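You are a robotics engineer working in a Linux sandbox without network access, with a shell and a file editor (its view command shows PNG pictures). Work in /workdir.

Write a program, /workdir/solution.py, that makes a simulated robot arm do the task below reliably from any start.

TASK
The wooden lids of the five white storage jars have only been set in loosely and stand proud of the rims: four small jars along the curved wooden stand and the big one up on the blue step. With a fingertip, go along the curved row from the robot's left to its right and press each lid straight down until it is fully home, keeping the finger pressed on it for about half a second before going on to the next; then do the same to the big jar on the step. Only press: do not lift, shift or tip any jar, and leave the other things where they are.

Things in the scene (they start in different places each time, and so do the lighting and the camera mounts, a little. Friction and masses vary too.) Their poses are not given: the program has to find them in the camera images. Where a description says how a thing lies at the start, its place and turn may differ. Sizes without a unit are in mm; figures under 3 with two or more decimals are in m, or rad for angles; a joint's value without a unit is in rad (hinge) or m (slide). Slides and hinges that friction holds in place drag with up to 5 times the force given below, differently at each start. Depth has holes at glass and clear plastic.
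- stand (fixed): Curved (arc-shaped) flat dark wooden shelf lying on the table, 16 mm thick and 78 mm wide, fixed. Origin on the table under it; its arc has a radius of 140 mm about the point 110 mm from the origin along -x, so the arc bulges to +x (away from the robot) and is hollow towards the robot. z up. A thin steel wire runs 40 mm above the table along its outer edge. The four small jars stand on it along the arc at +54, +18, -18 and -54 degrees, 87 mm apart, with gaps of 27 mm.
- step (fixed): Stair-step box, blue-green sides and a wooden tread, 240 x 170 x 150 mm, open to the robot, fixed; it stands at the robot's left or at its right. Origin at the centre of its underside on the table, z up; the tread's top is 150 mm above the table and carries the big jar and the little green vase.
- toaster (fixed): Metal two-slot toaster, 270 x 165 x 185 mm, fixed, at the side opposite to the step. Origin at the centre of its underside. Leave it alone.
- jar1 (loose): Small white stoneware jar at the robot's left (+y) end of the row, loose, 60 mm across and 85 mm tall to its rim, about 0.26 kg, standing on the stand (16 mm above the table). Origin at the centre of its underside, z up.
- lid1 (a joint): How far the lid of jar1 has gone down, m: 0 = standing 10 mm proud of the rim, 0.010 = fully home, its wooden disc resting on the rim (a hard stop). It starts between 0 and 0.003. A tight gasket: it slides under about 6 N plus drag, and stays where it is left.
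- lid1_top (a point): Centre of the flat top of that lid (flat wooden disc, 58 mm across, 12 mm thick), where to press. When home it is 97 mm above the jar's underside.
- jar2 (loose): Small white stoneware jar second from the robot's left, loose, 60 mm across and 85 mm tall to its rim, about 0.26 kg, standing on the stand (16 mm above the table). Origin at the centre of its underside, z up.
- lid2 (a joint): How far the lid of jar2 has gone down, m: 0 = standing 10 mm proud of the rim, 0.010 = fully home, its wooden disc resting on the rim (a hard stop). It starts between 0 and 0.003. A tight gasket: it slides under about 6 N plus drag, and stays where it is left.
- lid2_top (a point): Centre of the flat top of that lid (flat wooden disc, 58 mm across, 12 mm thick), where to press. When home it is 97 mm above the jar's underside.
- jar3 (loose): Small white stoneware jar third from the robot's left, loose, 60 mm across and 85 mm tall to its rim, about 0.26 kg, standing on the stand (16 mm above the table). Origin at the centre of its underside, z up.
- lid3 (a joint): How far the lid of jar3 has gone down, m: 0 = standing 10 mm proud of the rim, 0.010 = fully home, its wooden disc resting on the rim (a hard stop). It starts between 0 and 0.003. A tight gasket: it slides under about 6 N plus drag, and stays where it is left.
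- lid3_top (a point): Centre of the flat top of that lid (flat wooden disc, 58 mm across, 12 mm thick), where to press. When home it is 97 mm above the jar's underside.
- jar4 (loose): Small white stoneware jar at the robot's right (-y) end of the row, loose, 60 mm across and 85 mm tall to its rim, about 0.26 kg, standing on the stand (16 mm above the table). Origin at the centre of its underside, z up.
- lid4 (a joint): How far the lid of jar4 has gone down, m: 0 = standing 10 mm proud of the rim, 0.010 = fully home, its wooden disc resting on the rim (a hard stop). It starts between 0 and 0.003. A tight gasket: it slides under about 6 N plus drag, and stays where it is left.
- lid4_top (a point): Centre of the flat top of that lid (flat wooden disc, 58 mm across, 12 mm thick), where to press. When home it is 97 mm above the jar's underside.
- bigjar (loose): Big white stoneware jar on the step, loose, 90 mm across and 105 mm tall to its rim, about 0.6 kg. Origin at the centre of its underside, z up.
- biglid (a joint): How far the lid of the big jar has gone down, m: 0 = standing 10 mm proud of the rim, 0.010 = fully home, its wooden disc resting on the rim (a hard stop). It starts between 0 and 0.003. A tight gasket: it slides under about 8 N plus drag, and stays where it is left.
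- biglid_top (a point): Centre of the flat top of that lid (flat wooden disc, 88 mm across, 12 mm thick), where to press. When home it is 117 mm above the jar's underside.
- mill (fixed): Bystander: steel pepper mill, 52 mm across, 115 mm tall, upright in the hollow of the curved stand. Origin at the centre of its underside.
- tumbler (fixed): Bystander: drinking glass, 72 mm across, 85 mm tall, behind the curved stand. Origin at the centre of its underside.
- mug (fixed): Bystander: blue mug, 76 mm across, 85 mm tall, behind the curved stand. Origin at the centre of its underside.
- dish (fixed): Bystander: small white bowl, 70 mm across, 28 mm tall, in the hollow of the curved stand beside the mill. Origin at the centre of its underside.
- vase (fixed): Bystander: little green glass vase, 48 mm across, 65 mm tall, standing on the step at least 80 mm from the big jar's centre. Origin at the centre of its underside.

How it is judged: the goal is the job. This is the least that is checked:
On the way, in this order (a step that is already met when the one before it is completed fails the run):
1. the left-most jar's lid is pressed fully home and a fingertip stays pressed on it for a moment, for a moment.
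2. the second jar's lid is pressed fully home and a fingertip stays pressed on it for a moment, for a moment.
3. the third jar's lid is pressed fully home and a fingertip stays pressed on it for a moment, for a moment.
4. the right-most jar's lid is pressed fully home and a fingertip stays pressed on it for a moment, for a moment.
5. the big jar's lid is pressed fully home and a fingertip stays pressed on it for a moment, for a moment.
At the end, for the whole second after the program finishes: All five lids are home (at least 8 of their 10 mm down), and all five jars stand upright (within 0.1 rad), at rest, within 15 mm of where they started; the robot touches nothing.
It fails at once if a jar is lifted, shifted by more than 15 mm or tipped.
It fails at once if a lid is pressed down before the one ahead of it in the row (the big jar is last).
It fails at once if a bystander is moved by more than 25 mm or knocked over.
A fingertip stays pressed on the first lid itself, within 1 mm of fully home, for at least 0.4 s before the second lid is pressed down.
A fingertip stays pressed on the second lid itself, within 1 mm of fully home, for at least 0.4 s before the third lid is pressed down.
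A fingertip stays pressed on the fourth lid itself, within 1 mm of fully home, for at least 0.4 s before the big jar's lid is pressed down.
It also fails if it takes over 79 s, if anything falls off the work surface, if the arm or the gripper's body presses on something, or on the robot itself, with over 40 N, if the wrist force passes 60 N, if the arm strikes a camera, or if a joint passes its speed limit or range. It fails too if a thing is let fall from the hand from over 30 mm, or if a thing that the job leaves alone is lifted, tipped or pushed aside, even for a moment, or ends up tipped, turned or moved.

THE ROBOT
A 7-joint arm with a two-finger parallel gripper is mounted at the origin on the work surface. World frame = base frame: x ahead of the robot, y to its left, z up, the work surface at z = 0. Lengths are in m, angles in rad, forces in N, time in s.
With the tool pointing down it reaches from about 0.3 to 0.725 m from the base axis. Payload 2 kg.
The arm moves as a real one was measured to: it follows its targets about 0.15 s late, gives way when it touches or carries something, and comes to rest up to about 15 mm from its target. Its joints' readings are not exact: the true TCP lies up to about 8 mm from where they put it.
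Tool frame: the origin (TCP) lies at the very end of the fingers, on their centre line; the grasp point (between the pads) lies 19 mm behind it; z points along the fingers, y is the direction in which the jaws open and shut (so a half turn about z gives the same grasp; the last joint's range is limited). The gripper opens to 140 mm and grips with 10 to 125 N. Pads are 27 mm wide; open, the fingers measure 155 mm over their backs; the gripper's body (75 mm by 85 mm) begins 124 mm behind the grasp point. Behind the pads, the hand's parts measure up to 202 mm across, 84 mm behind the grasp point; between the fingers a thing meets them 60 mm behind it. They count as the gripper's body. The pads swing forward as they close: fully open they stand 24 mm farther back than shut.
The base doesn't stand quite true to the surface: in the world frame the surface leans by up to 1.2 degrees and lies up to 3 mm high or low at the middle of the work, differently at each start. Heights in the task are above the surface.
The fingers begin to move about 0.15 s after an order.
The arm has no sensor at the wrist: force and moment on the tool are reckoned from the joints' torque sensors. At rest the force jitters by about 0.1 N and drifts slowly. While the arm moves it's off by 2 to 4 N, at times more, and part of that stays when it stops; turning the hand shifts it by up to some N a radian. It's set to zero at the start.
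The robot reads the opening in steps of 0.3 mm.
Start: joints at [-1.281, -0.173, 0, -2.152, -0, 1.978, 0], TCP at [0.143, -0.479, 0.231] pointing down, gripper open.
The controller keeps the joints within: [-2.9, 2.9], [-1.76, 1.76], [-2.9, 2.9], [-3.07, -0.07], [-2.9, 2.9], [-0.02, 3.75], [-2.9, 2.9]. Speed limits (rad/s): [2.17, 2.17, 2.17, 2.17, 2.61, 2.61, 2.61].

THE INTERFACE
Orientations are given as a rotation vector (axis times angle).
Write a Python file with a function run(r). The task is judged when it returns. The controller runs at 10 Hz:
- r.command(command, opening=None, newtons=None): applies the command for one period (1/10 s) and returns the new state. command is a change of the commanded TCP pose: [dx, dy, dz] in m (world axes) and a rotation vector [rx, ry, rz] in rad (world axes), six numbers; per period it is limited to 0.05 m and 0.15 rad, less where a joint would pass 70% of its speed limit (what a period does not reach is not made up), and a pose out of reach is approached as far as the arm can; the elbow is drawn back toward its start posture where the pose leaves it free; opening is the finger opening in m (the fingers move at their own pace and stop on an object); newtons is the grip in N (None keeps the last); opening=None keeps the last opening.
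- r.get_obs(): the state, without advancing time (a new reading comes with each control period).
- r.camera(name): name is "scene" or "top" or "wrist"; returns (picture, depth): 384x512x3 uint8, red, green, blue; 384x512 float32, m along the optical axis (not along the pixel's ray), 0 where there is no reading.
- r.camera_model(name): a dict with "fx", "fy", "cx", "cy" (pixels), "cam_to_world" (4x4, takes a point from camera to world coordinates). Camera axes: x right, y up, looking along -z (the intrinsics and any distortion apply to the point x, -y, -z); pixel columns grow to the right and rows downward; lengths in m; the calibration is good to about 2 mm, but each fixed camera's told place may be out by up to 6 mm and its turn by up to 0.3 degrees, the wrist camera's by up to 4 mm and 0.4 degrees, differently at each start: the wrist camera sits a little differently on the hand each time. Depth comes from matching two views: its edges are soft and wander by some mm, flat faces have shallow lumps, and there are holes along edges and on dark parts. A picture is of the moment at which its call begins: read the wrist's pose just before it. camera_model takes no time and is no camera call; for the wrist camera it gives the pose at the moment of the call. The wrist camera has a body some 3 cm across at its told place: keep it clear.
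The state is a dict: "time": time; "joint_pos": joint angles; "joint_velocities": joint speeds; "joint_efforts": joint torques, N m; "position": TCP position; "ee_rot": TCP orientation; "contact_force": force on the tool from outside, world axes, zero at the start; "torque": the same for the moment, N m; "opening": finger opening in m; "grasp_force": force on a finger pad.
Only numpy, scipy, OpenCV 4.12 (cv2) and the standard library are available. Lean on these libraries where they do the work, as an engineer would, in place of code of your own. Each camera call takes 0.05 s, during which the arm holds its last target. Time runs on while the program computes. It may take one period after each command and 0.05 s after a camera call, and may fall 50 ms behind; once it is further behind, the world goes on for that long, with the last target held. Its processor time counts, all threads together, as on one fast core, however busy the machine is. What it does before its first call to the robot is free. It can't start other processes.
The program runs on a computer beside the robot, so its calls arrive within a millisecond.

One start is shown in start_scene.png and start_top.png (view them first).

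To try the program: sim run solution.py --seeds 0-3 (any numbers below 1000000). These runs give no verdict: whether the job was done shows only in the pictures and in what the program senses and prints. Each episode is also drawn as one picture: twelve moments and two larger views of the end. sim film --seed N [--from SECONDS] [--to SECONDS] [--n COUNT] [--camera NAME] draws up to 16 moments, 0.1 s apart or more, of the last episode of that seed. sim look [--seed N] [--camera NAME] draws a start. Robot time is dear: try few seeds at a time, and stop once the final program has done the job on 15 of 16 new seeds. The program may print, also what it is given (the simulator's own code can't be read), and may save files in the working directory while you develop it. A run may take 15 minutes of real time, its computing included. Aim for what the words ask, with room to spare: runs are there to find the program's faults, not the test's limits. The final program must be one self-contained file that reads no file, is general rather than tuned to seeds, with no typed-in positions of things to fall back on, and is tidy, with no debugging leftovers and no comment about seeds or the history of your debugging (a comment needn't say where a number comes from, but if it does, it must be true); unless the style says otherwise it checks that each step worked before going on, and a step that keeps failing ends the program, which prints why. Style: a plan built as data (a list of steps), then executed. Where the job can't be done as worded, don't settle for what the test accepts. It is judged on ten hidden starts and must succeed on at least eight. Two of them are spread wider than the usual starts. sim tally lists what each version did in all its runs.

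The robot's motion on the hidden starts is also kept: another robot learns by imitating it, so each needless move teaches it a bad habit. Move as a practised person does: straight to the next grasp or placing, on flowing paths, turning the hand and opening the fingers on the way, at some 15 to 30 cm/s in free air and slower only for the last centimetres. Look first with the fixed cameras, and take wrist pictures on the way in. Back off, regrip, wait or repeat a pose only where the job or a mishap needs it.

View /workdir/start_scene.png

View /workdir/start_top.png

```bash
cd /workdir; ls -la; sim --help; sim run --help; sim look --help; sim film --help; nproc; python3 -c "import cv2,scipy,numpy;print(cv2.__version__,scipy.__version__,numpy.__version__)"; python3 -c "import matplotlib"
```

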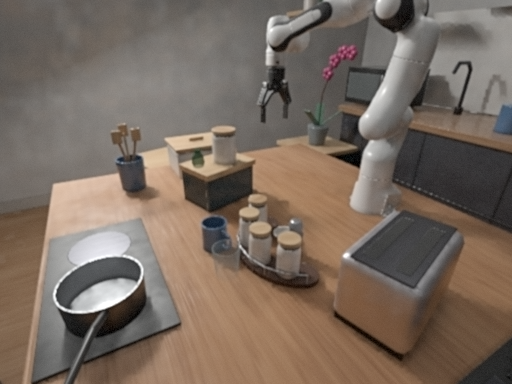

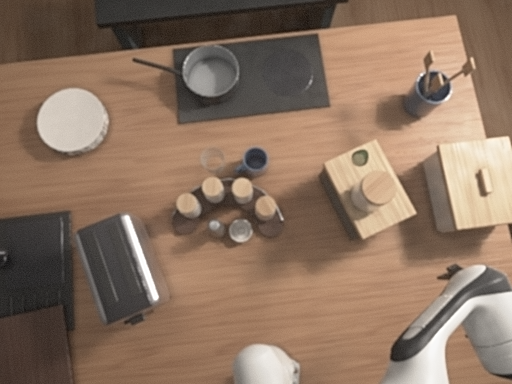

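```text
total 548
drwxr-xr-x  3 agent agent   4096 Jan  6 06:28 .
drwxr-xr-x 23 root  root    4096 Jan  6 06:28 ..
drwxr-xr-x  2 agent agent   4096 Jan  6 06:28 pics
-rw-r--r--  1 agent agent 262159 Jan  1  1970 start_scene.png
-rw-r--r--  1 agent agent 279413 Jan  1  1970 start_top.png
usage: sim [-h] {run,look,film,tally} ...

positional arguments:
  {run,look,film,tally}

options:
  -h, --help            show this help message and exit
usage: sim run [-h] [--seeds SEEDS] [--film] program

positional arguments:
  program

options:
  -h, --help     show this help message and exit
  --seeds SEEDS
  --film
usage: sim look [-h] [--seed SEED] [--camera CAMERA]

options:
  -h, --help       show this help message and exit
  --seed SEED
  --camera CAMERA
usage: sim film [-h] [--seed SEED] [--from START] [--to STOP] [--n N]
                [--camera CAMERA]

options:
  -h, --help       show this help message and exit
  --seed SEED
  --from START
  --to STOP
  --n N
  --camera CAMERA
4
4.12.0 1.16.1 2.3.5
Traceback (most recent call last):
  File "<string>", line 1, in <module>
    import matplotlib
ModuleNotFoundError: No module named 'matplotlib'
```

```bash
cd /workdir; mkdir -p data; cat > grab.py <<'E'
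import numpy as np, pickle, os
def run(r):
    d={'obs':r.get_obs()}
    for n in ('top','scene','wrist'):
        d[n]=(r.camera_model(n),)+tuple(r.camera(n))
    d['top2']=(r.camera_model('top'),)+tuple(r.camera('top'))
    k=len([f for f in os.listdir('data') if f.startswith('g')])
    import time
    pickle.dump(d,open('data/g%d.pkl'%time.time_ns(),'wb'))
    print(d['obs'])
    for n in ('top','scene','wrist'): print(n,d[n][0])
E
sim run grab.py --seeds 0-0; ls data pics
```

```text
seed 0: ran (1.5 s)
  peaks (forces smoothed over 0.04 s; joint_speed as a share of its limit): {'wrist_N': 0.07, 'joint_speed': 0.0}
  printed:
    {'time': 0.0, 'joint_pos': array([-1.28100998e+00, -1.74151264e-01,  2.13785221e-05, -2.15382341e+00,
           -6.65154974e-08,  1.97815337e+00,  1.93263275e-05]), 'joint_velocities': array([-0.00202208, -0.00156371, -0.00168554, -0.0007462 ,  0.00045476,
            0.0035957 ,  0.00040531]), 'joint_efforts': array([-9.25047719e-02, -2.53812532e+01, -2.63556020e-01,  2.42964255e+01,
            6.45026812e-01,  2.67662397e+00,  1.71701329e-02]), 'position': array([ 0.14262955, -0.47829813,  0.2305453 ]), 'ee_rot': array([-2.51818628e+00,  1.87687394e+00,  1.91584311e-03]), 'contact_force': array([0., 0., 0.]), 'torque': array([-0.00432738, -0.00279911, -0.00650907]), 'grasp_force': 0.0, 'opening': 0.139896}
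    top {'fx': 420.8337899367061, 'fy': 420.8337899367061, 'cx': 257.09361404275006, 'cy': 188.97838780097314, 'cam_to_world': array([[-0.00728833,  0.98070537, -0.19535573,  0.27371779],
           [-0.99992939, -0.00898134, -0.00778189, -0.03516013],
           [-0.00938629,  0.19528522,  0.98070158,  1.29676919],
           [ 0.        ,  0.        ,  0.        ,  1.        ]])}
    scene {'fx': 295.6350445683307, 'fy': 295.6350445683307, 'cx': 255.2477227165973, 'cy': 190.02273597992482, 'cam_to_world': array([[-0.88408482, -0.20404674,  0.42042711,  0.84659144],
           [ 0.46710447, -0.41355736,  0.78152653,  0.66518786],
           [ 0.01440279,  0.88731913,  0.46093093,  0.56579879],
           [ 0.        ,  0.        ,  0.        ,  1.        ]])}
    wrist {'fx': 370.4140745490574, 'fy': 370.4140745490574, 'cx': 256.74941528695695, 'cy': 193.08260450918712, 'cam_to_world': array([[ 9.58637351e-01, -2.76129073e-01, -6.90446503e-02,
             1.25652868e-01],
           [ 2.84629631e-01,  9.29462147e-01,  2.34704263e-01,
            -3.97292130e-01],
           [-6.34281828e-04, -2.44648426e-01,  9.69611647e-01,
             4.54186392e-01],
           [ 0.00000000e+00,  0.00000000e+00,  0.00000000e+00,
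             1.00000000e+00]])}
1 run
data:
g1799216924561539187.pkl

pics:
```

```bash
cd /workdir; sed -i '/print/d' grab.py; sim run grab.py --seeds 1-9 | tail -5; ls data pics; cat > v.py <<'E'
import pickle,glob,cv2,numpy as np
fs=sorted(glob.glob('data/g*.pkl'))
D=[pickle.load(open(f,'rb')) for f in fs]
if __name__=='__main__':
  ims=[d['top'][1] for d in D][1:10]
  cv2.imwrite('tops.png',np.vstack([np.hstack(ims[i:i+3]) for i in (0,3,6)])[...,::-1])
  ims=[d['scene'][1] for d in D][1:10]
  cv2.imwrite('scenes.png',np.vstack([np.hstack(ims[i:i+3]) for i in (0,3,6)])[...,::-1])
  d=D[0]
  rows=[]
  for n in ('top','scene','wrist'):
    m,im,z=d[n]
    v,u=np.mgrid[:384,:512]
    P=np.stack([(u-m['cx'])/m['fx']*z,-(v-m['cy'])/m['fy']*z,-z],-1)@m['cam_to_world'][:3,:3].T+m['cam_to_world'][:3,3]
    h=cv2.applyColorMap(np.clip((P[...,2]+.02)/.32*255,0,255).astype('u1'),cv2.COLORMAP_TURBO);h[z==0]=0
    rows.append(np.vstack([im[...,::-1],h]))
  cv2.imwrite('d.png',np.hstack(rows))
E
python3 v.py
```

View /workdir/tops.png

View /workdir/scenes.png

View /workdir/d.png

```text
seed 8: ran (1.5 s)
  peaks (forces smoothed over 0.04 s; joint_speed as a share of its limit): {'wrist_N': 0.05, 'joint_speed': 0.0}
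seed 9: ran (1.5 s)
  peaks (forces smoothed over 0.04 s; joint_speed as a share of its limit): {'wrist_N': 0.04, 'joint_speed': 0.0}
9 run
data:
g1799216924561539187.pkl
g1799216954248578527.pkl
g1799216954753340273.pkl
g1799216954832285658.pkl
g1799216954903552177.pkl
g1799216962538884346.pkl
g1799216962561408959.pkl
g1799216963583127444.pkl
g1799216963781040929.pkl
g1799216968450773574.pkl

pics:
```

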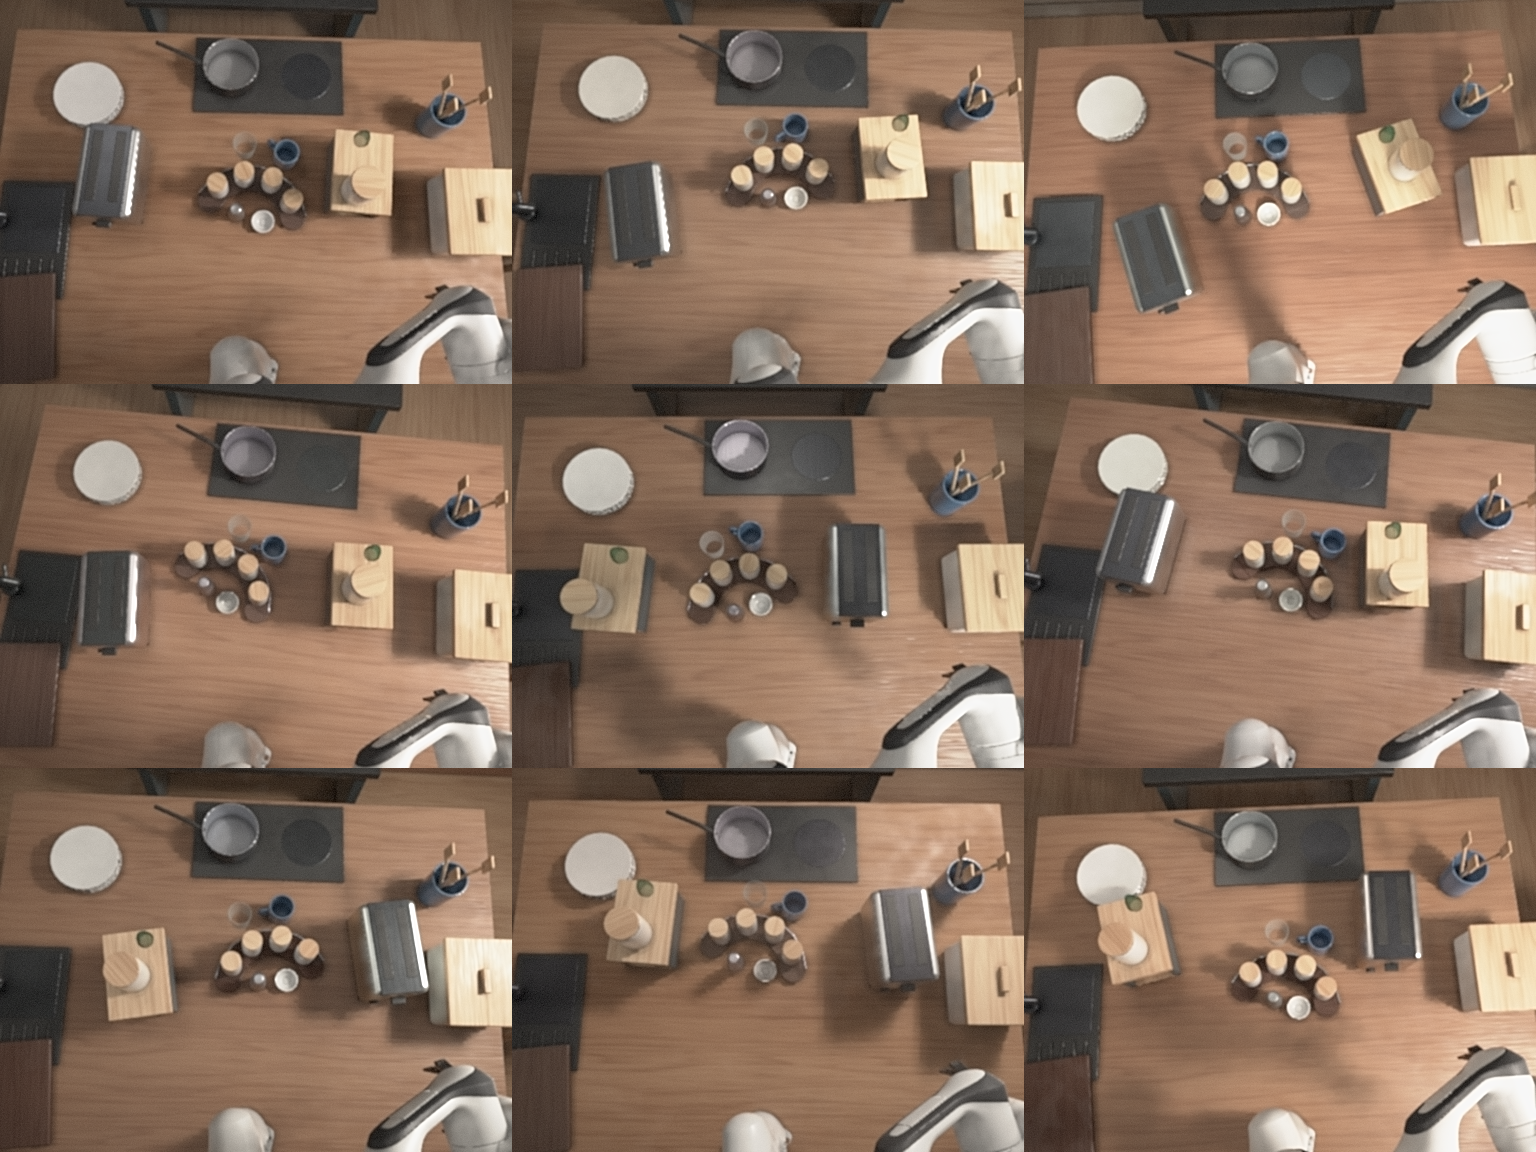

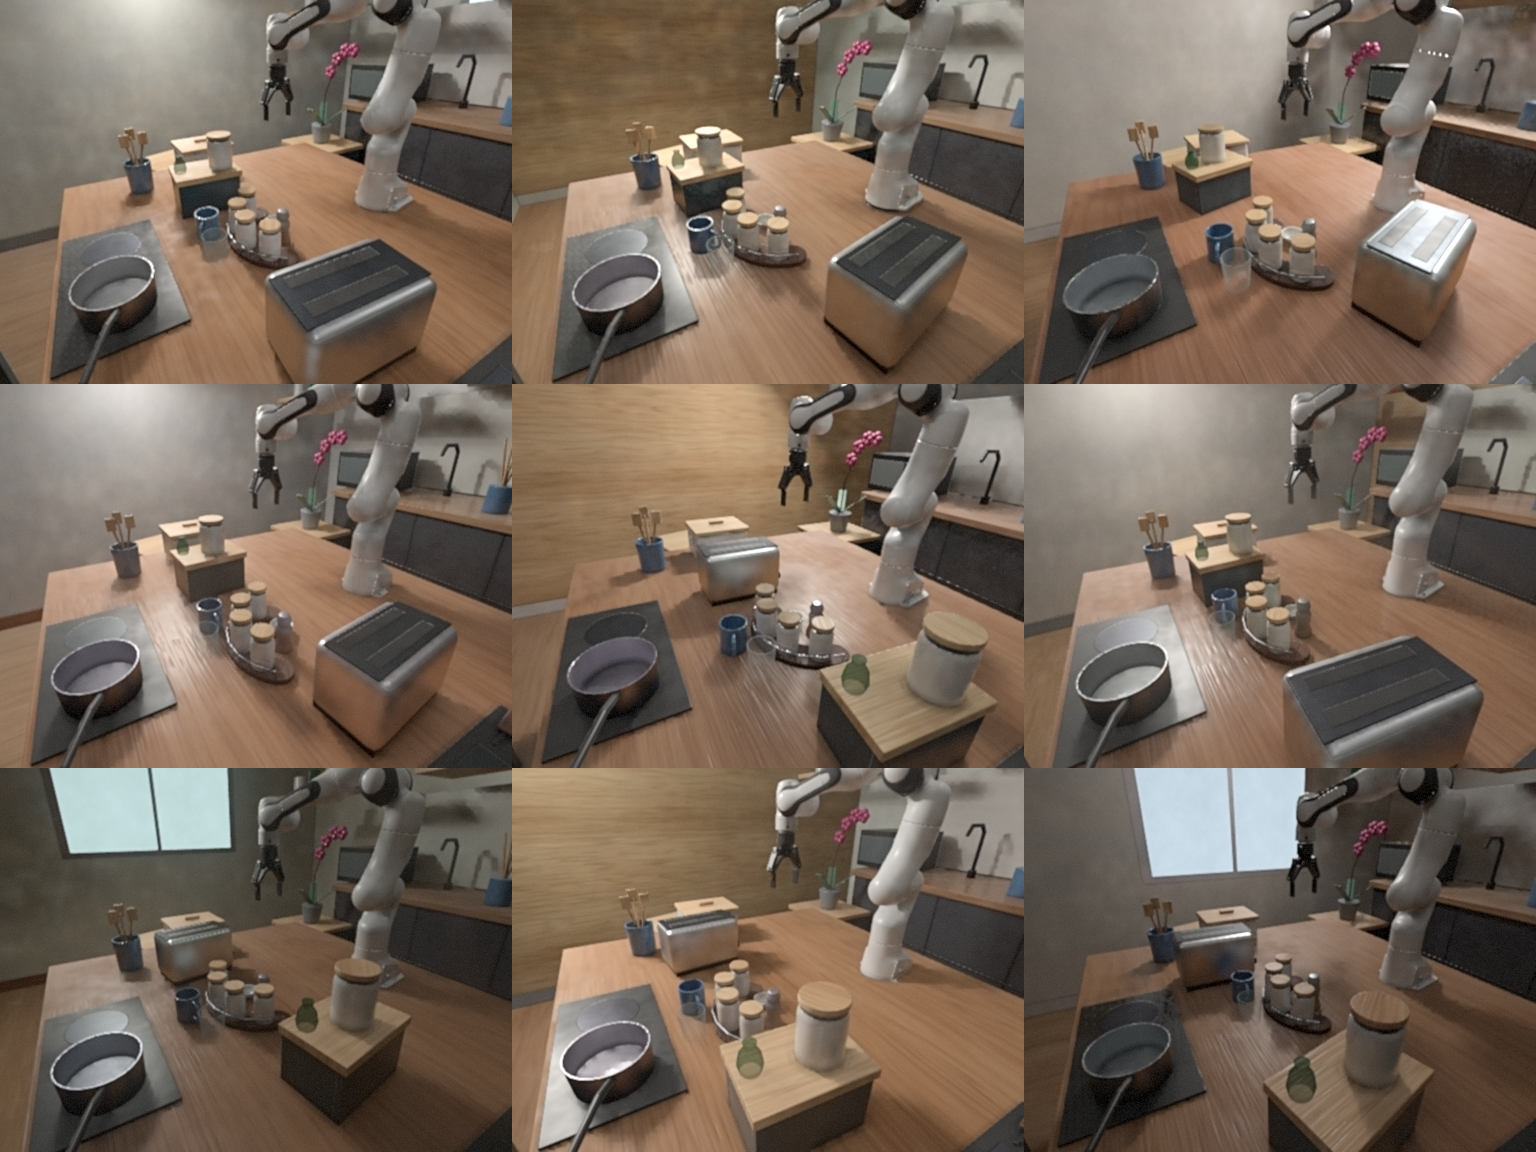

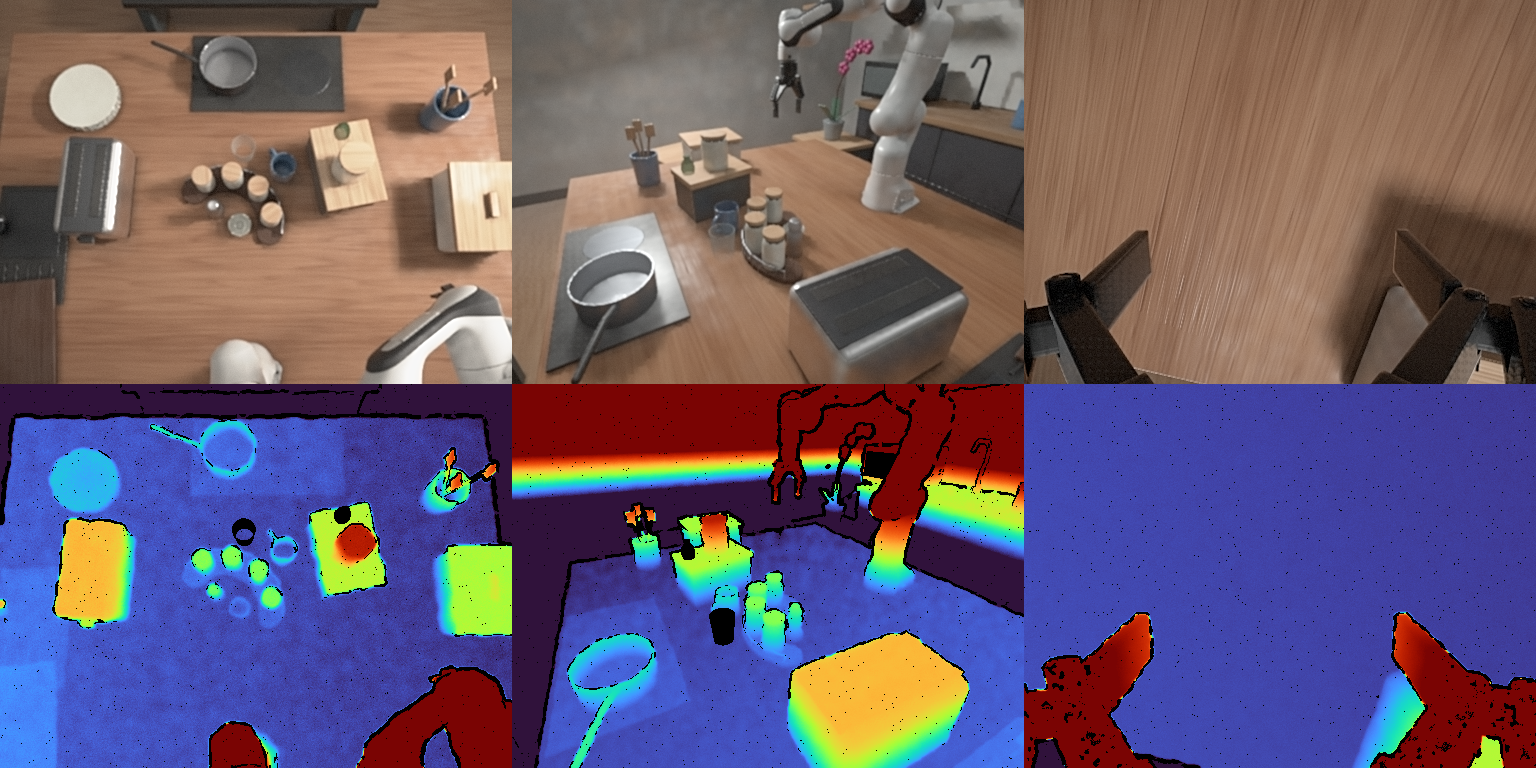

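```bash
cd /workdir; cat > p.py <<'E'
from v import *
import time
def cloud(m,z):
    v,u=np.mgrid[:384,:512];T=m['cam_to_world']
    return np.stack([(u-m['cx'])/m['fx']*z,-(v-m['cy'])/m['fy']*z,-z],-1)@T[:3,:3].T+T[:3,3]
crops=[]
for d in D:
  print('--')
  for n in ('top','top2','scene'):
    m,im,z=d[n];P=cloud(m,z)
    ok=(z>0)&(P[...,0]>.15)&(P[...,0]<.8)&(abs(P[...,1])<.5)&(abs(P[...,2])<.03)
    Q=P[ok][::5];A=np.c_[Q[:,:2],np.ones(len(Q))];k=np.ones(len(Q),bool)
    for t in (.01,.006,.004,.004):
        c=np.linalg.lstsq(A[k],Q[k,2],rcond=None)[0];k=abs(A@c-Q[:,2])<t
    H=P[...,2]-P[...,:2]@c[:2]-c[2]
    print(n,c.round(4),(A@c-Q[:,2])[k].std().round(4))
    if n=='scene':continue
    for h in (.121,.275):
        M=((abs(H-h)<.014)&(z>0)&(np.hypot(P[...,0],P[...,1])<.8)).astype('u1')
        M=cv2.morphologyEx(M,cv2.MORPH_CLOSE,np.ones((3,3)))
        M=cv2.morphologyEx(M,cv2.MORPH_OPEN,np.ones((5,5)))
        N,L=cv2.connectedComponents(M)
        for i in range(1,N):
            s=(L==i)&(z>0);q=P[s];a=(z[s]**2).sum()/m['fx']**2
            if a>.0005:print('   ',h,q.mean(0).round(4),'h',np.median(H[s]).round(4),'dia',(2*np.sqrt(a/np.pi)).round(4),np.sqrt(np.linalg.eigvalsh(np.cov(q[:,:2].T))).round(4)*4)
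E
python3 p.py
```

```text
--
top [0.0005 0.0125 0.0047] 0.002
    0.121 [0.5569 0.0478 0.126 ] h 0.1212 dia 0.0517 [0.052  0.0532]
    0.121 [0.5492 0.1316 0.1268] h 0.1211 dia 0.0532 [0.0512 0.0572]
    0.121 [ 0.5155 -0.0292  0.1251] h 0.1215 dia 0.0514 [0.046  0.0588]
    0.121 [ 0.4386 -0.0638  0.1244] h 0.1209 dia 0.0503 [0.0488 0.0532]
    0.275 [ 0.5563 -0.2764  0.2751] h 0.2742 dia 0.0826 [0.0828 0.086 ]
top2 [0.0002 0.0122 0.0049] 0.0021
    0.121 [0.5578 0.0471 0.1254] h 0.1209 dia 0.0511 [0.0468 0.0568]
    0.121 [0.5481 0.1307 0.1263] h 0.1203 dia 0.0529 [0.0524 0.0564]
    0.121 [ 0.516  -0.0306  0.1246] h 0.1208 dia 0.0526 [0.0492 0.0588]
    0.121 [ 0.44   -0.0648  0.125 ] h 0.1218 dia 0.0521 [0.0524 0.0528]
    0.275 [ 0.5566 -0.2771  0.2749] h 0.2739 dia 0.0843 [0.0856 0.0864]
scene [-0.0041  0.0155  0.0065] 0.0015
--
top [ 0.0074  0.0144 -0.0022] 0.0021
    0.121 [0.5624 0.0147 0.1224] h 0.1206 dia 0.0508 [0.046  0.0576]
    0.121 [ 0.5471 -0.0709  0.119 ] h 0.119 dia 0.051 [0.0492 0.0552]
    0.121 [0.5298 0.0923 0.1211] h 0.1184 dia 0.0528 [0.0504 0.0572]
    0.121 [ 0.4826 -0.1276  0.1188] h 0.1202 dia 0.0513 [0.0492 0.0548]
    0.275 [ 0.5029 -0.3069  0.2705] h 0.2739 dia 0.0831 [0.0844 0.0852]
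top2 [ 0.0077  0.0142 -0.0022] 0.0021
    0.121 [0.5632 0.0151 0.1216] h 0.12 dia 0.0517 [0.0456 0.0612]
    0.121 [ 0.5476 -0.0713  0.1184] h 0.1179 dia 0.0507 [0.0492 0.054 ]
    0.121 [0.5296 0.0929 0.1207] h 0.1182 dia 0.0516 [0.0492 0.056 ]
    0.121 [ 0.4816 -0.1257  0.1194] h 0.1206 dia 0.0516 [0.0472 0.058 ]
    0.121 [0.4511 0.038  0.115 ] h 0.1134 dia 0.0275 [0.0268 0.0284]
    0.275 [ 0.5017 -0.306   0.2711] h 0.2743 dia 0.0833 [0.082 0.088]
scene [ 0.0035  0.0203 -0.0101] 0.0015
--
top [ 0.02    0.0023 -0.0075] 0.0021
    0.121 [ 0.5897 -0.0648  0.125 ] h 0.1215 dia 0.0517 [0.0484 0.056 ]
    0.121 [0.5794 0.0213 0.1226] h 0.1192 dia 0.0509 [0.0512 0.0516]
    0.121 [ 0.548  -0.1384  0.1228] h 0.1205 dia 0.0526 [0.0492 0.0576]
    0.121 [0.5246 0.0833 0.1244] h 0.1223 dia 0.0489 [0.0456 0.054 ]
    0.121 [0.4682 0.0043 0.1132] h 0.1116 dia 0.0266 [0.0248 0.0292]
    0.275 [ 0.5538 -0.3391  0.2761] h 0.2741 dia 0.0822 [0.0816 0.0852]
top2 [ 0.0199  0.0016 -0.0075] 0.0021
    0.121 [ 0.5898 -0.0661  0.1251] h 0.1222 dia 0.0544 [0.054  0.0568]
    0.121 [0.5804 0.0206 0.1219] h 0.1183 dia 0.05 [0.0472 0.0548]
    0.121 [ 0.5462 -0.1375  0.122 ] h 0.1199 dia 0.0532 [0.0496 0.0576]
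    0.121 [0.5247 0.0827 0.1232] h 0.1211 dia 0.05 [0.0436 0.058 ]
    0.121 [0.469  0.0032 0.1142] h 0.1125 dia 0.0253 [0.024  0.0276]
    0.275 [ 0.5538 -0.3393  0.2768] h 0.2744 dia 0.0819 [0.0816 0.0844]
scene [ 0.0222  0.0051 -0.0125] 0.0015
--
top [-0.0177  0.0035  0.0006] 0.0021
    0.121 [0.5663 0.1145 0.1098] h 0.1197 dia 0.0537 [0.0516 0.058 ]
    0.121 [0.5619 0.0298 0.1115] h 0.1216 dia 0.0539 [0.0528 0.0584]
    0.121 [0.5164 0.1879 0.111 ] h 0.1196 dia 0.0533 [0.052 0.056]
    0.121 [ 0.5091 -0.0378  0.1107] h 0.1199 dia 0.0524 [0.0524 0.0536]
    0.121 [0.4489 0.1113 0.1058] h 0.1128 dia 0.0292 [0.0268 0.0324]
    0.275 [ 0.5575 -0.3598  0.2635] h 0.2746 dia 0.0831 [0.0824 0.0868]
top2 [-0.0172  0.0035  0.0003] 0.0021
    0.121 [0.5658 0.1141 0.1106] h 0.1202 dia 0.0526 [0.0504 0.058 ]
    0.121 [0.5627 0.0295 0.1109] h 0.121 dia 0.0533 [0.0524 0.058 ]
    0.121 [0.5187 0.1868 0.1111] h 0.1196 dia 0.0501 [0.0504 0.0516]
    0.121 [ 0.5113 -0.0398  0.11  ] h 0.1197 dia 0.0509 [0.05  0.054]
    0.121 [0.4493 0.1124 0.1059] h 0.113 dia 0.0262 [0.0252 0.0292]
    0.275 [ 0.5579 -0.3589  0.2637] h 0.2749 dia 0.0836 [0.0832 0.0868]
scene [-0.0154  0.0029  0.0003] 0.0014
--
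top [-0.0137 -0.0039  0.0105] 0.0021
    0.121 [0.5595 0.1855 0.1199] h 0.1185 dia 0.0534 [0.0504 0.06  ]
    0.121 [0.5749 0.1033 0.1205] h 0.119 dia 0.0484 [0.048  0.0512]
    0.121 [0.5345 0.0236 0.1222] h 0.12 dia 0.0538 [0.05 0.06]
    0.121 [ 0.4545 -0.0133  0.1231] h 0.1198 dia 0.048 [0.0456 0.052 ]
    0.275 [ 0.4832 -0.2862  0.2793] h 0.2751 dia 0.0806 [0.0808 0.0824]
top2 [-0.0134 -0.004   0.0104] 0.0021
    0.121 [0.5612 0.1838 0.1201] h 0.1183 dia 0.0538 [0.0528 0.0568]
    0.121 [0.5753 0.1032 0.1192] h 0.1177 dia 0.0486 [0.0476 0.0528]
    0.121 [0.5322 0.0229 0.122 ] h 0.1195 dia 0.0519 [0.0504 0.0552]
    0.121 [ 0.4583 -0.0143  0.1246] h 0.1211 dia 0.0516 [0.0504 0.054 ]
    0.275 [ 0.4835 -0.2854  0.2791] h 0.2746 dia 0.0801 [0.08  0.082]
scene [-0.0137 -0.0019  0.0126] 0.0014
--
top [-0.0003  0.018  -0.005 ] 0.0021
    0.121 [0.5276 0.0348 0.1145] h 0.1199 dia 0.0499 [0.05   0.0516]
    0.121 [0.5093 0.1165 0.1169] h 0.1209 dia 0.0511 [0.0508 0.0536]
    0.121 [ 0.495  -0.0452  0.1133] h 0.1201 dia 0.0515 [0.0492 0.0552]
    0.121 [0.4442 0.172  0.1159] h 0.1183 dia 0.0521 [0.0508 0.0536]
    0.121 [0.3936 0.0795 0.1105] h 0.1139 dia 0.0285 [0.0272 0.0304]
    0.275 [0.4157 0.4443 0.2783] h 0.276 dia 0.0845 [0.0804 0.0892]
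top2 [ 0.0003  0.0178 -0.0052] 0.0021
    0.121 [0.5286 0.0328 0.1142] h 0.1188 dia 0.0484 [0.046  0.0524]
    0.121 [0.5102 0.1171 0.1156] h 0.1194 dia 0.0509 [0.05   0.0528]
    0.121 [ 0.4955 -0.0466  0.1131] h 0.1196 dia 0.0532 [0.0496 0.0584]
    0.121 [0.4444 0.1731 0.1164] h 0.1191 dia 0.0513 [0.0504 0.0536]
    0.121 [0.3923 0.077  0.1102] h 0.1141 dia 0.0298 [0.0296 0.0304]
    0.275 [0.4155 0.4454 0.278 ] h 0.2758 dia 0.0848 [0.0816 0.0884]
scene [-0.0026  0.0158  0.0018] 0.0015
--
top [ 0.0133  0.015  -0.0079] 0.0021
    0.121 [0.579  0.0052 0.1195] h 0.1202 dia 0.052 [0.0516 0.0552]
    0.121 [0.5608 0.0857 0.1192] h 0.1189 dia 0.0526 [0.0516 0.0572]
    0.121 [ 0.5504 -0.0742  0.1177] h 0.1198 dia 0.052 [0.0488 0.0572]
    0.121 [ 0.476  -0.1227  0.1155] h 0.1195 dia 0.053 [0.0496 0.0584]
    0.121 [0.4607 0.0462 0.1122] h 0.1133 dia 0.0253 [0.0224 0.0288]
    0.121 [ 0.3876 -0.5717  0.1072] h 0.1165 dia 0.0258 [0.0052 0.042 ]
    0.275 [ 0.5002 -0.3153  0.2696] h 0.2764 dia 0.084 [0.082 0.088]
top2 [ 0.0142  0.0148 -0.0083] 0.0021
    0.121 [0.5807 0.0045 0.1193] h 0.1199 dia 0.0552 [0.0556 0.0576]
    0.121 [0.5603 0.0861 0.1201] h 0.12 dia 0.0527 [0.0492 0.0592]
    0.121 [ 0.5493 -0.0747  0.1184] h 0.121 dia 0.0507 [0.0488 0.054 ]
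    0.121 [ 0.476  -0.1221  0.1161] h 0.12 dia 0.0537 [0.0496 0.0592]
    0.275 [ 0.5001 -0.3153  0.2691] h 0.2757 dia 0.0848 [0.0836 0.0884]
scene [ 0.0064  0.0185 -0.0042] 0.0015
--
top [-0.007  -0.0011  0.0076] 0.0021
    0.121 [ 0.572  -0.0978  0.1239] h 0.1209 dia 0.0539 [0.0504 0.06  ]
    0.121 [ 0.5535 -0.0166  0.1239] h 0.1209 dia 0.0481 [0.0448 0.0536]
    0.121 [ 0.5346 -0.179   0.1251] h 0.1218 dia 0.0499 [0.0452 0.0576]
    0.121 [0.4921 0.044  0.1219] h 0.1184 dia 0.0494 [0.0468 0.0532]
    0.275 [0.4383 0.305  0.2773] h 0.2736 dia 0.0824 [0.08   0.0852]
top2 [-0.0069 -0.0017  0.0076] 0.0021
    0.121 [ 0.5729 -0.0984  0.1226] h 0.1196 dia 0.0505 [0.048  0.0552]
    0.121 [ 0.5546 -0.0165  0.1227] h 0.1197 dia 0.0506 [0.0476 0.0572]
    0.121 [ 0.5357 -0.1786  0.1238] h 0.1198 dia 0.0519 [0.0504 0.0556]
    0.121 [0.4932 0.0424 0.1224] h 0.1189 dia 0.0498 [0.0444 0.0568]
    0.275 [0.4402 0.3034 0.2774] h 0.2739 dia 0.0827 [0.0804 0.0848]
scene [-0.0048 -0.0045  0.0009] 0.0014
--
top [-0.0115 -0.0009  0.0076] 0.0021
    0.121 [0.6264 0.0443 0.1211] h 0.1218 dia 0.0535 [0.0532 0.056 ]
    0.121 [0.5957 0.1239 0.1179] h 0.1178 dia 0.0534 [0.0516 0.0584]
    0.121 [ 0.6009 -0.0394  0.1219] h 0.1223 dia 0.0532 [0.0504 0.0572]
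    0.121 [ 0.5365 -0.0924  0.1195] h 0.1187 dia 0.0512 [0.0496 0.0552]
    0.121 [0.5066 0.0745 0.1141] h 0.1127 dia 0.0299 [0.026  0.0352]
    0.275 [0.5699 0.3457 0.2755] h 0.2756 dia 0.0829 [0.0804 0.0892]
top2 [-0.0114 -0.0008  0.0076] 0.0021
    0.121 [0.6263 0.0444 0.1204] h 0.1208 dia 0.0493 [0.0472 0.0532]
    0.121 [ 0.6013 -0.0401  0.1221] h 0.1221 dia 0.0523 [0.0508 0.0556]
    0.121 [0.595  0.1239 0.1176] h 0.1171 dia 0.0495 [0.0472 0.0544]
    0.121 [ 0.5364 -0.0924  0.1192] h 0.1182 dia 0.0521 [0.05   0.0564]
    0.121 [0.5072 0.075  0.1139] h 0.1123 dia 0.0295 [0.028  0.0316]
    0.275 [0.5699 0.346  0.276 ] h 0.276 dia 0.0827 [0.08 0.09]
scene [-0.0115  0.0037  0.0058] 0.0015
--
top [-0.0119 -0.0071  0.005 ] 0.0021
    0.121 [ 0.512  -0.0029  0.1177] h 0.1193 dia 0.0521 [0.05   0.0564]
    0.121 [ 0.492  -0.0869  0.1195] h 0.1208 dia 0.053 [0.0524 0.0552]
    0.121 [0.4774 0.0783 0.1179] h 0.1198 dia 0.0513 [0.0512 0.0528]
    0.121 [ 0.4268 -0.1425  0.1187] h 0.1186 dia 0.053 [0.0504 0.0564]
    0.275 [0.5546 0.4052 0.2695] h 0.2745 dia 0.083 [0.0788 0.0896]
top2 [-0.0121 -0.0074  0.005 ] 0.0021
    0.121 [ 0.5129 -0.0018  0.1186] h 0.1208 dia 0.0499 [0.0476 0.0532]
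    0.121 [ 0.492  -0.0876  0.1194] h 0.1206 dia 0.0553 [0.0528 0.0592]
    0.121 [0.4789 0.078  0.1177] h 0.1203 dia 0.0525 [0.0516 0.054 ]
    0.121 [ 0.4258 -0.1422  0.1186] h 0.1181 dia 0.0509 [0.0496 0.0536]
    0.121 [0.4058 0.0121 0.1133] h 0.1132 dia 0.0271 [0.0268 0.0276]
    0.275 [0.553  0.4035 0.2701] h 0.2752 dia 0.084 [0.0808 0.0912]
scene [-0.0121 -0.0025 -0.0015] 0.0015
```

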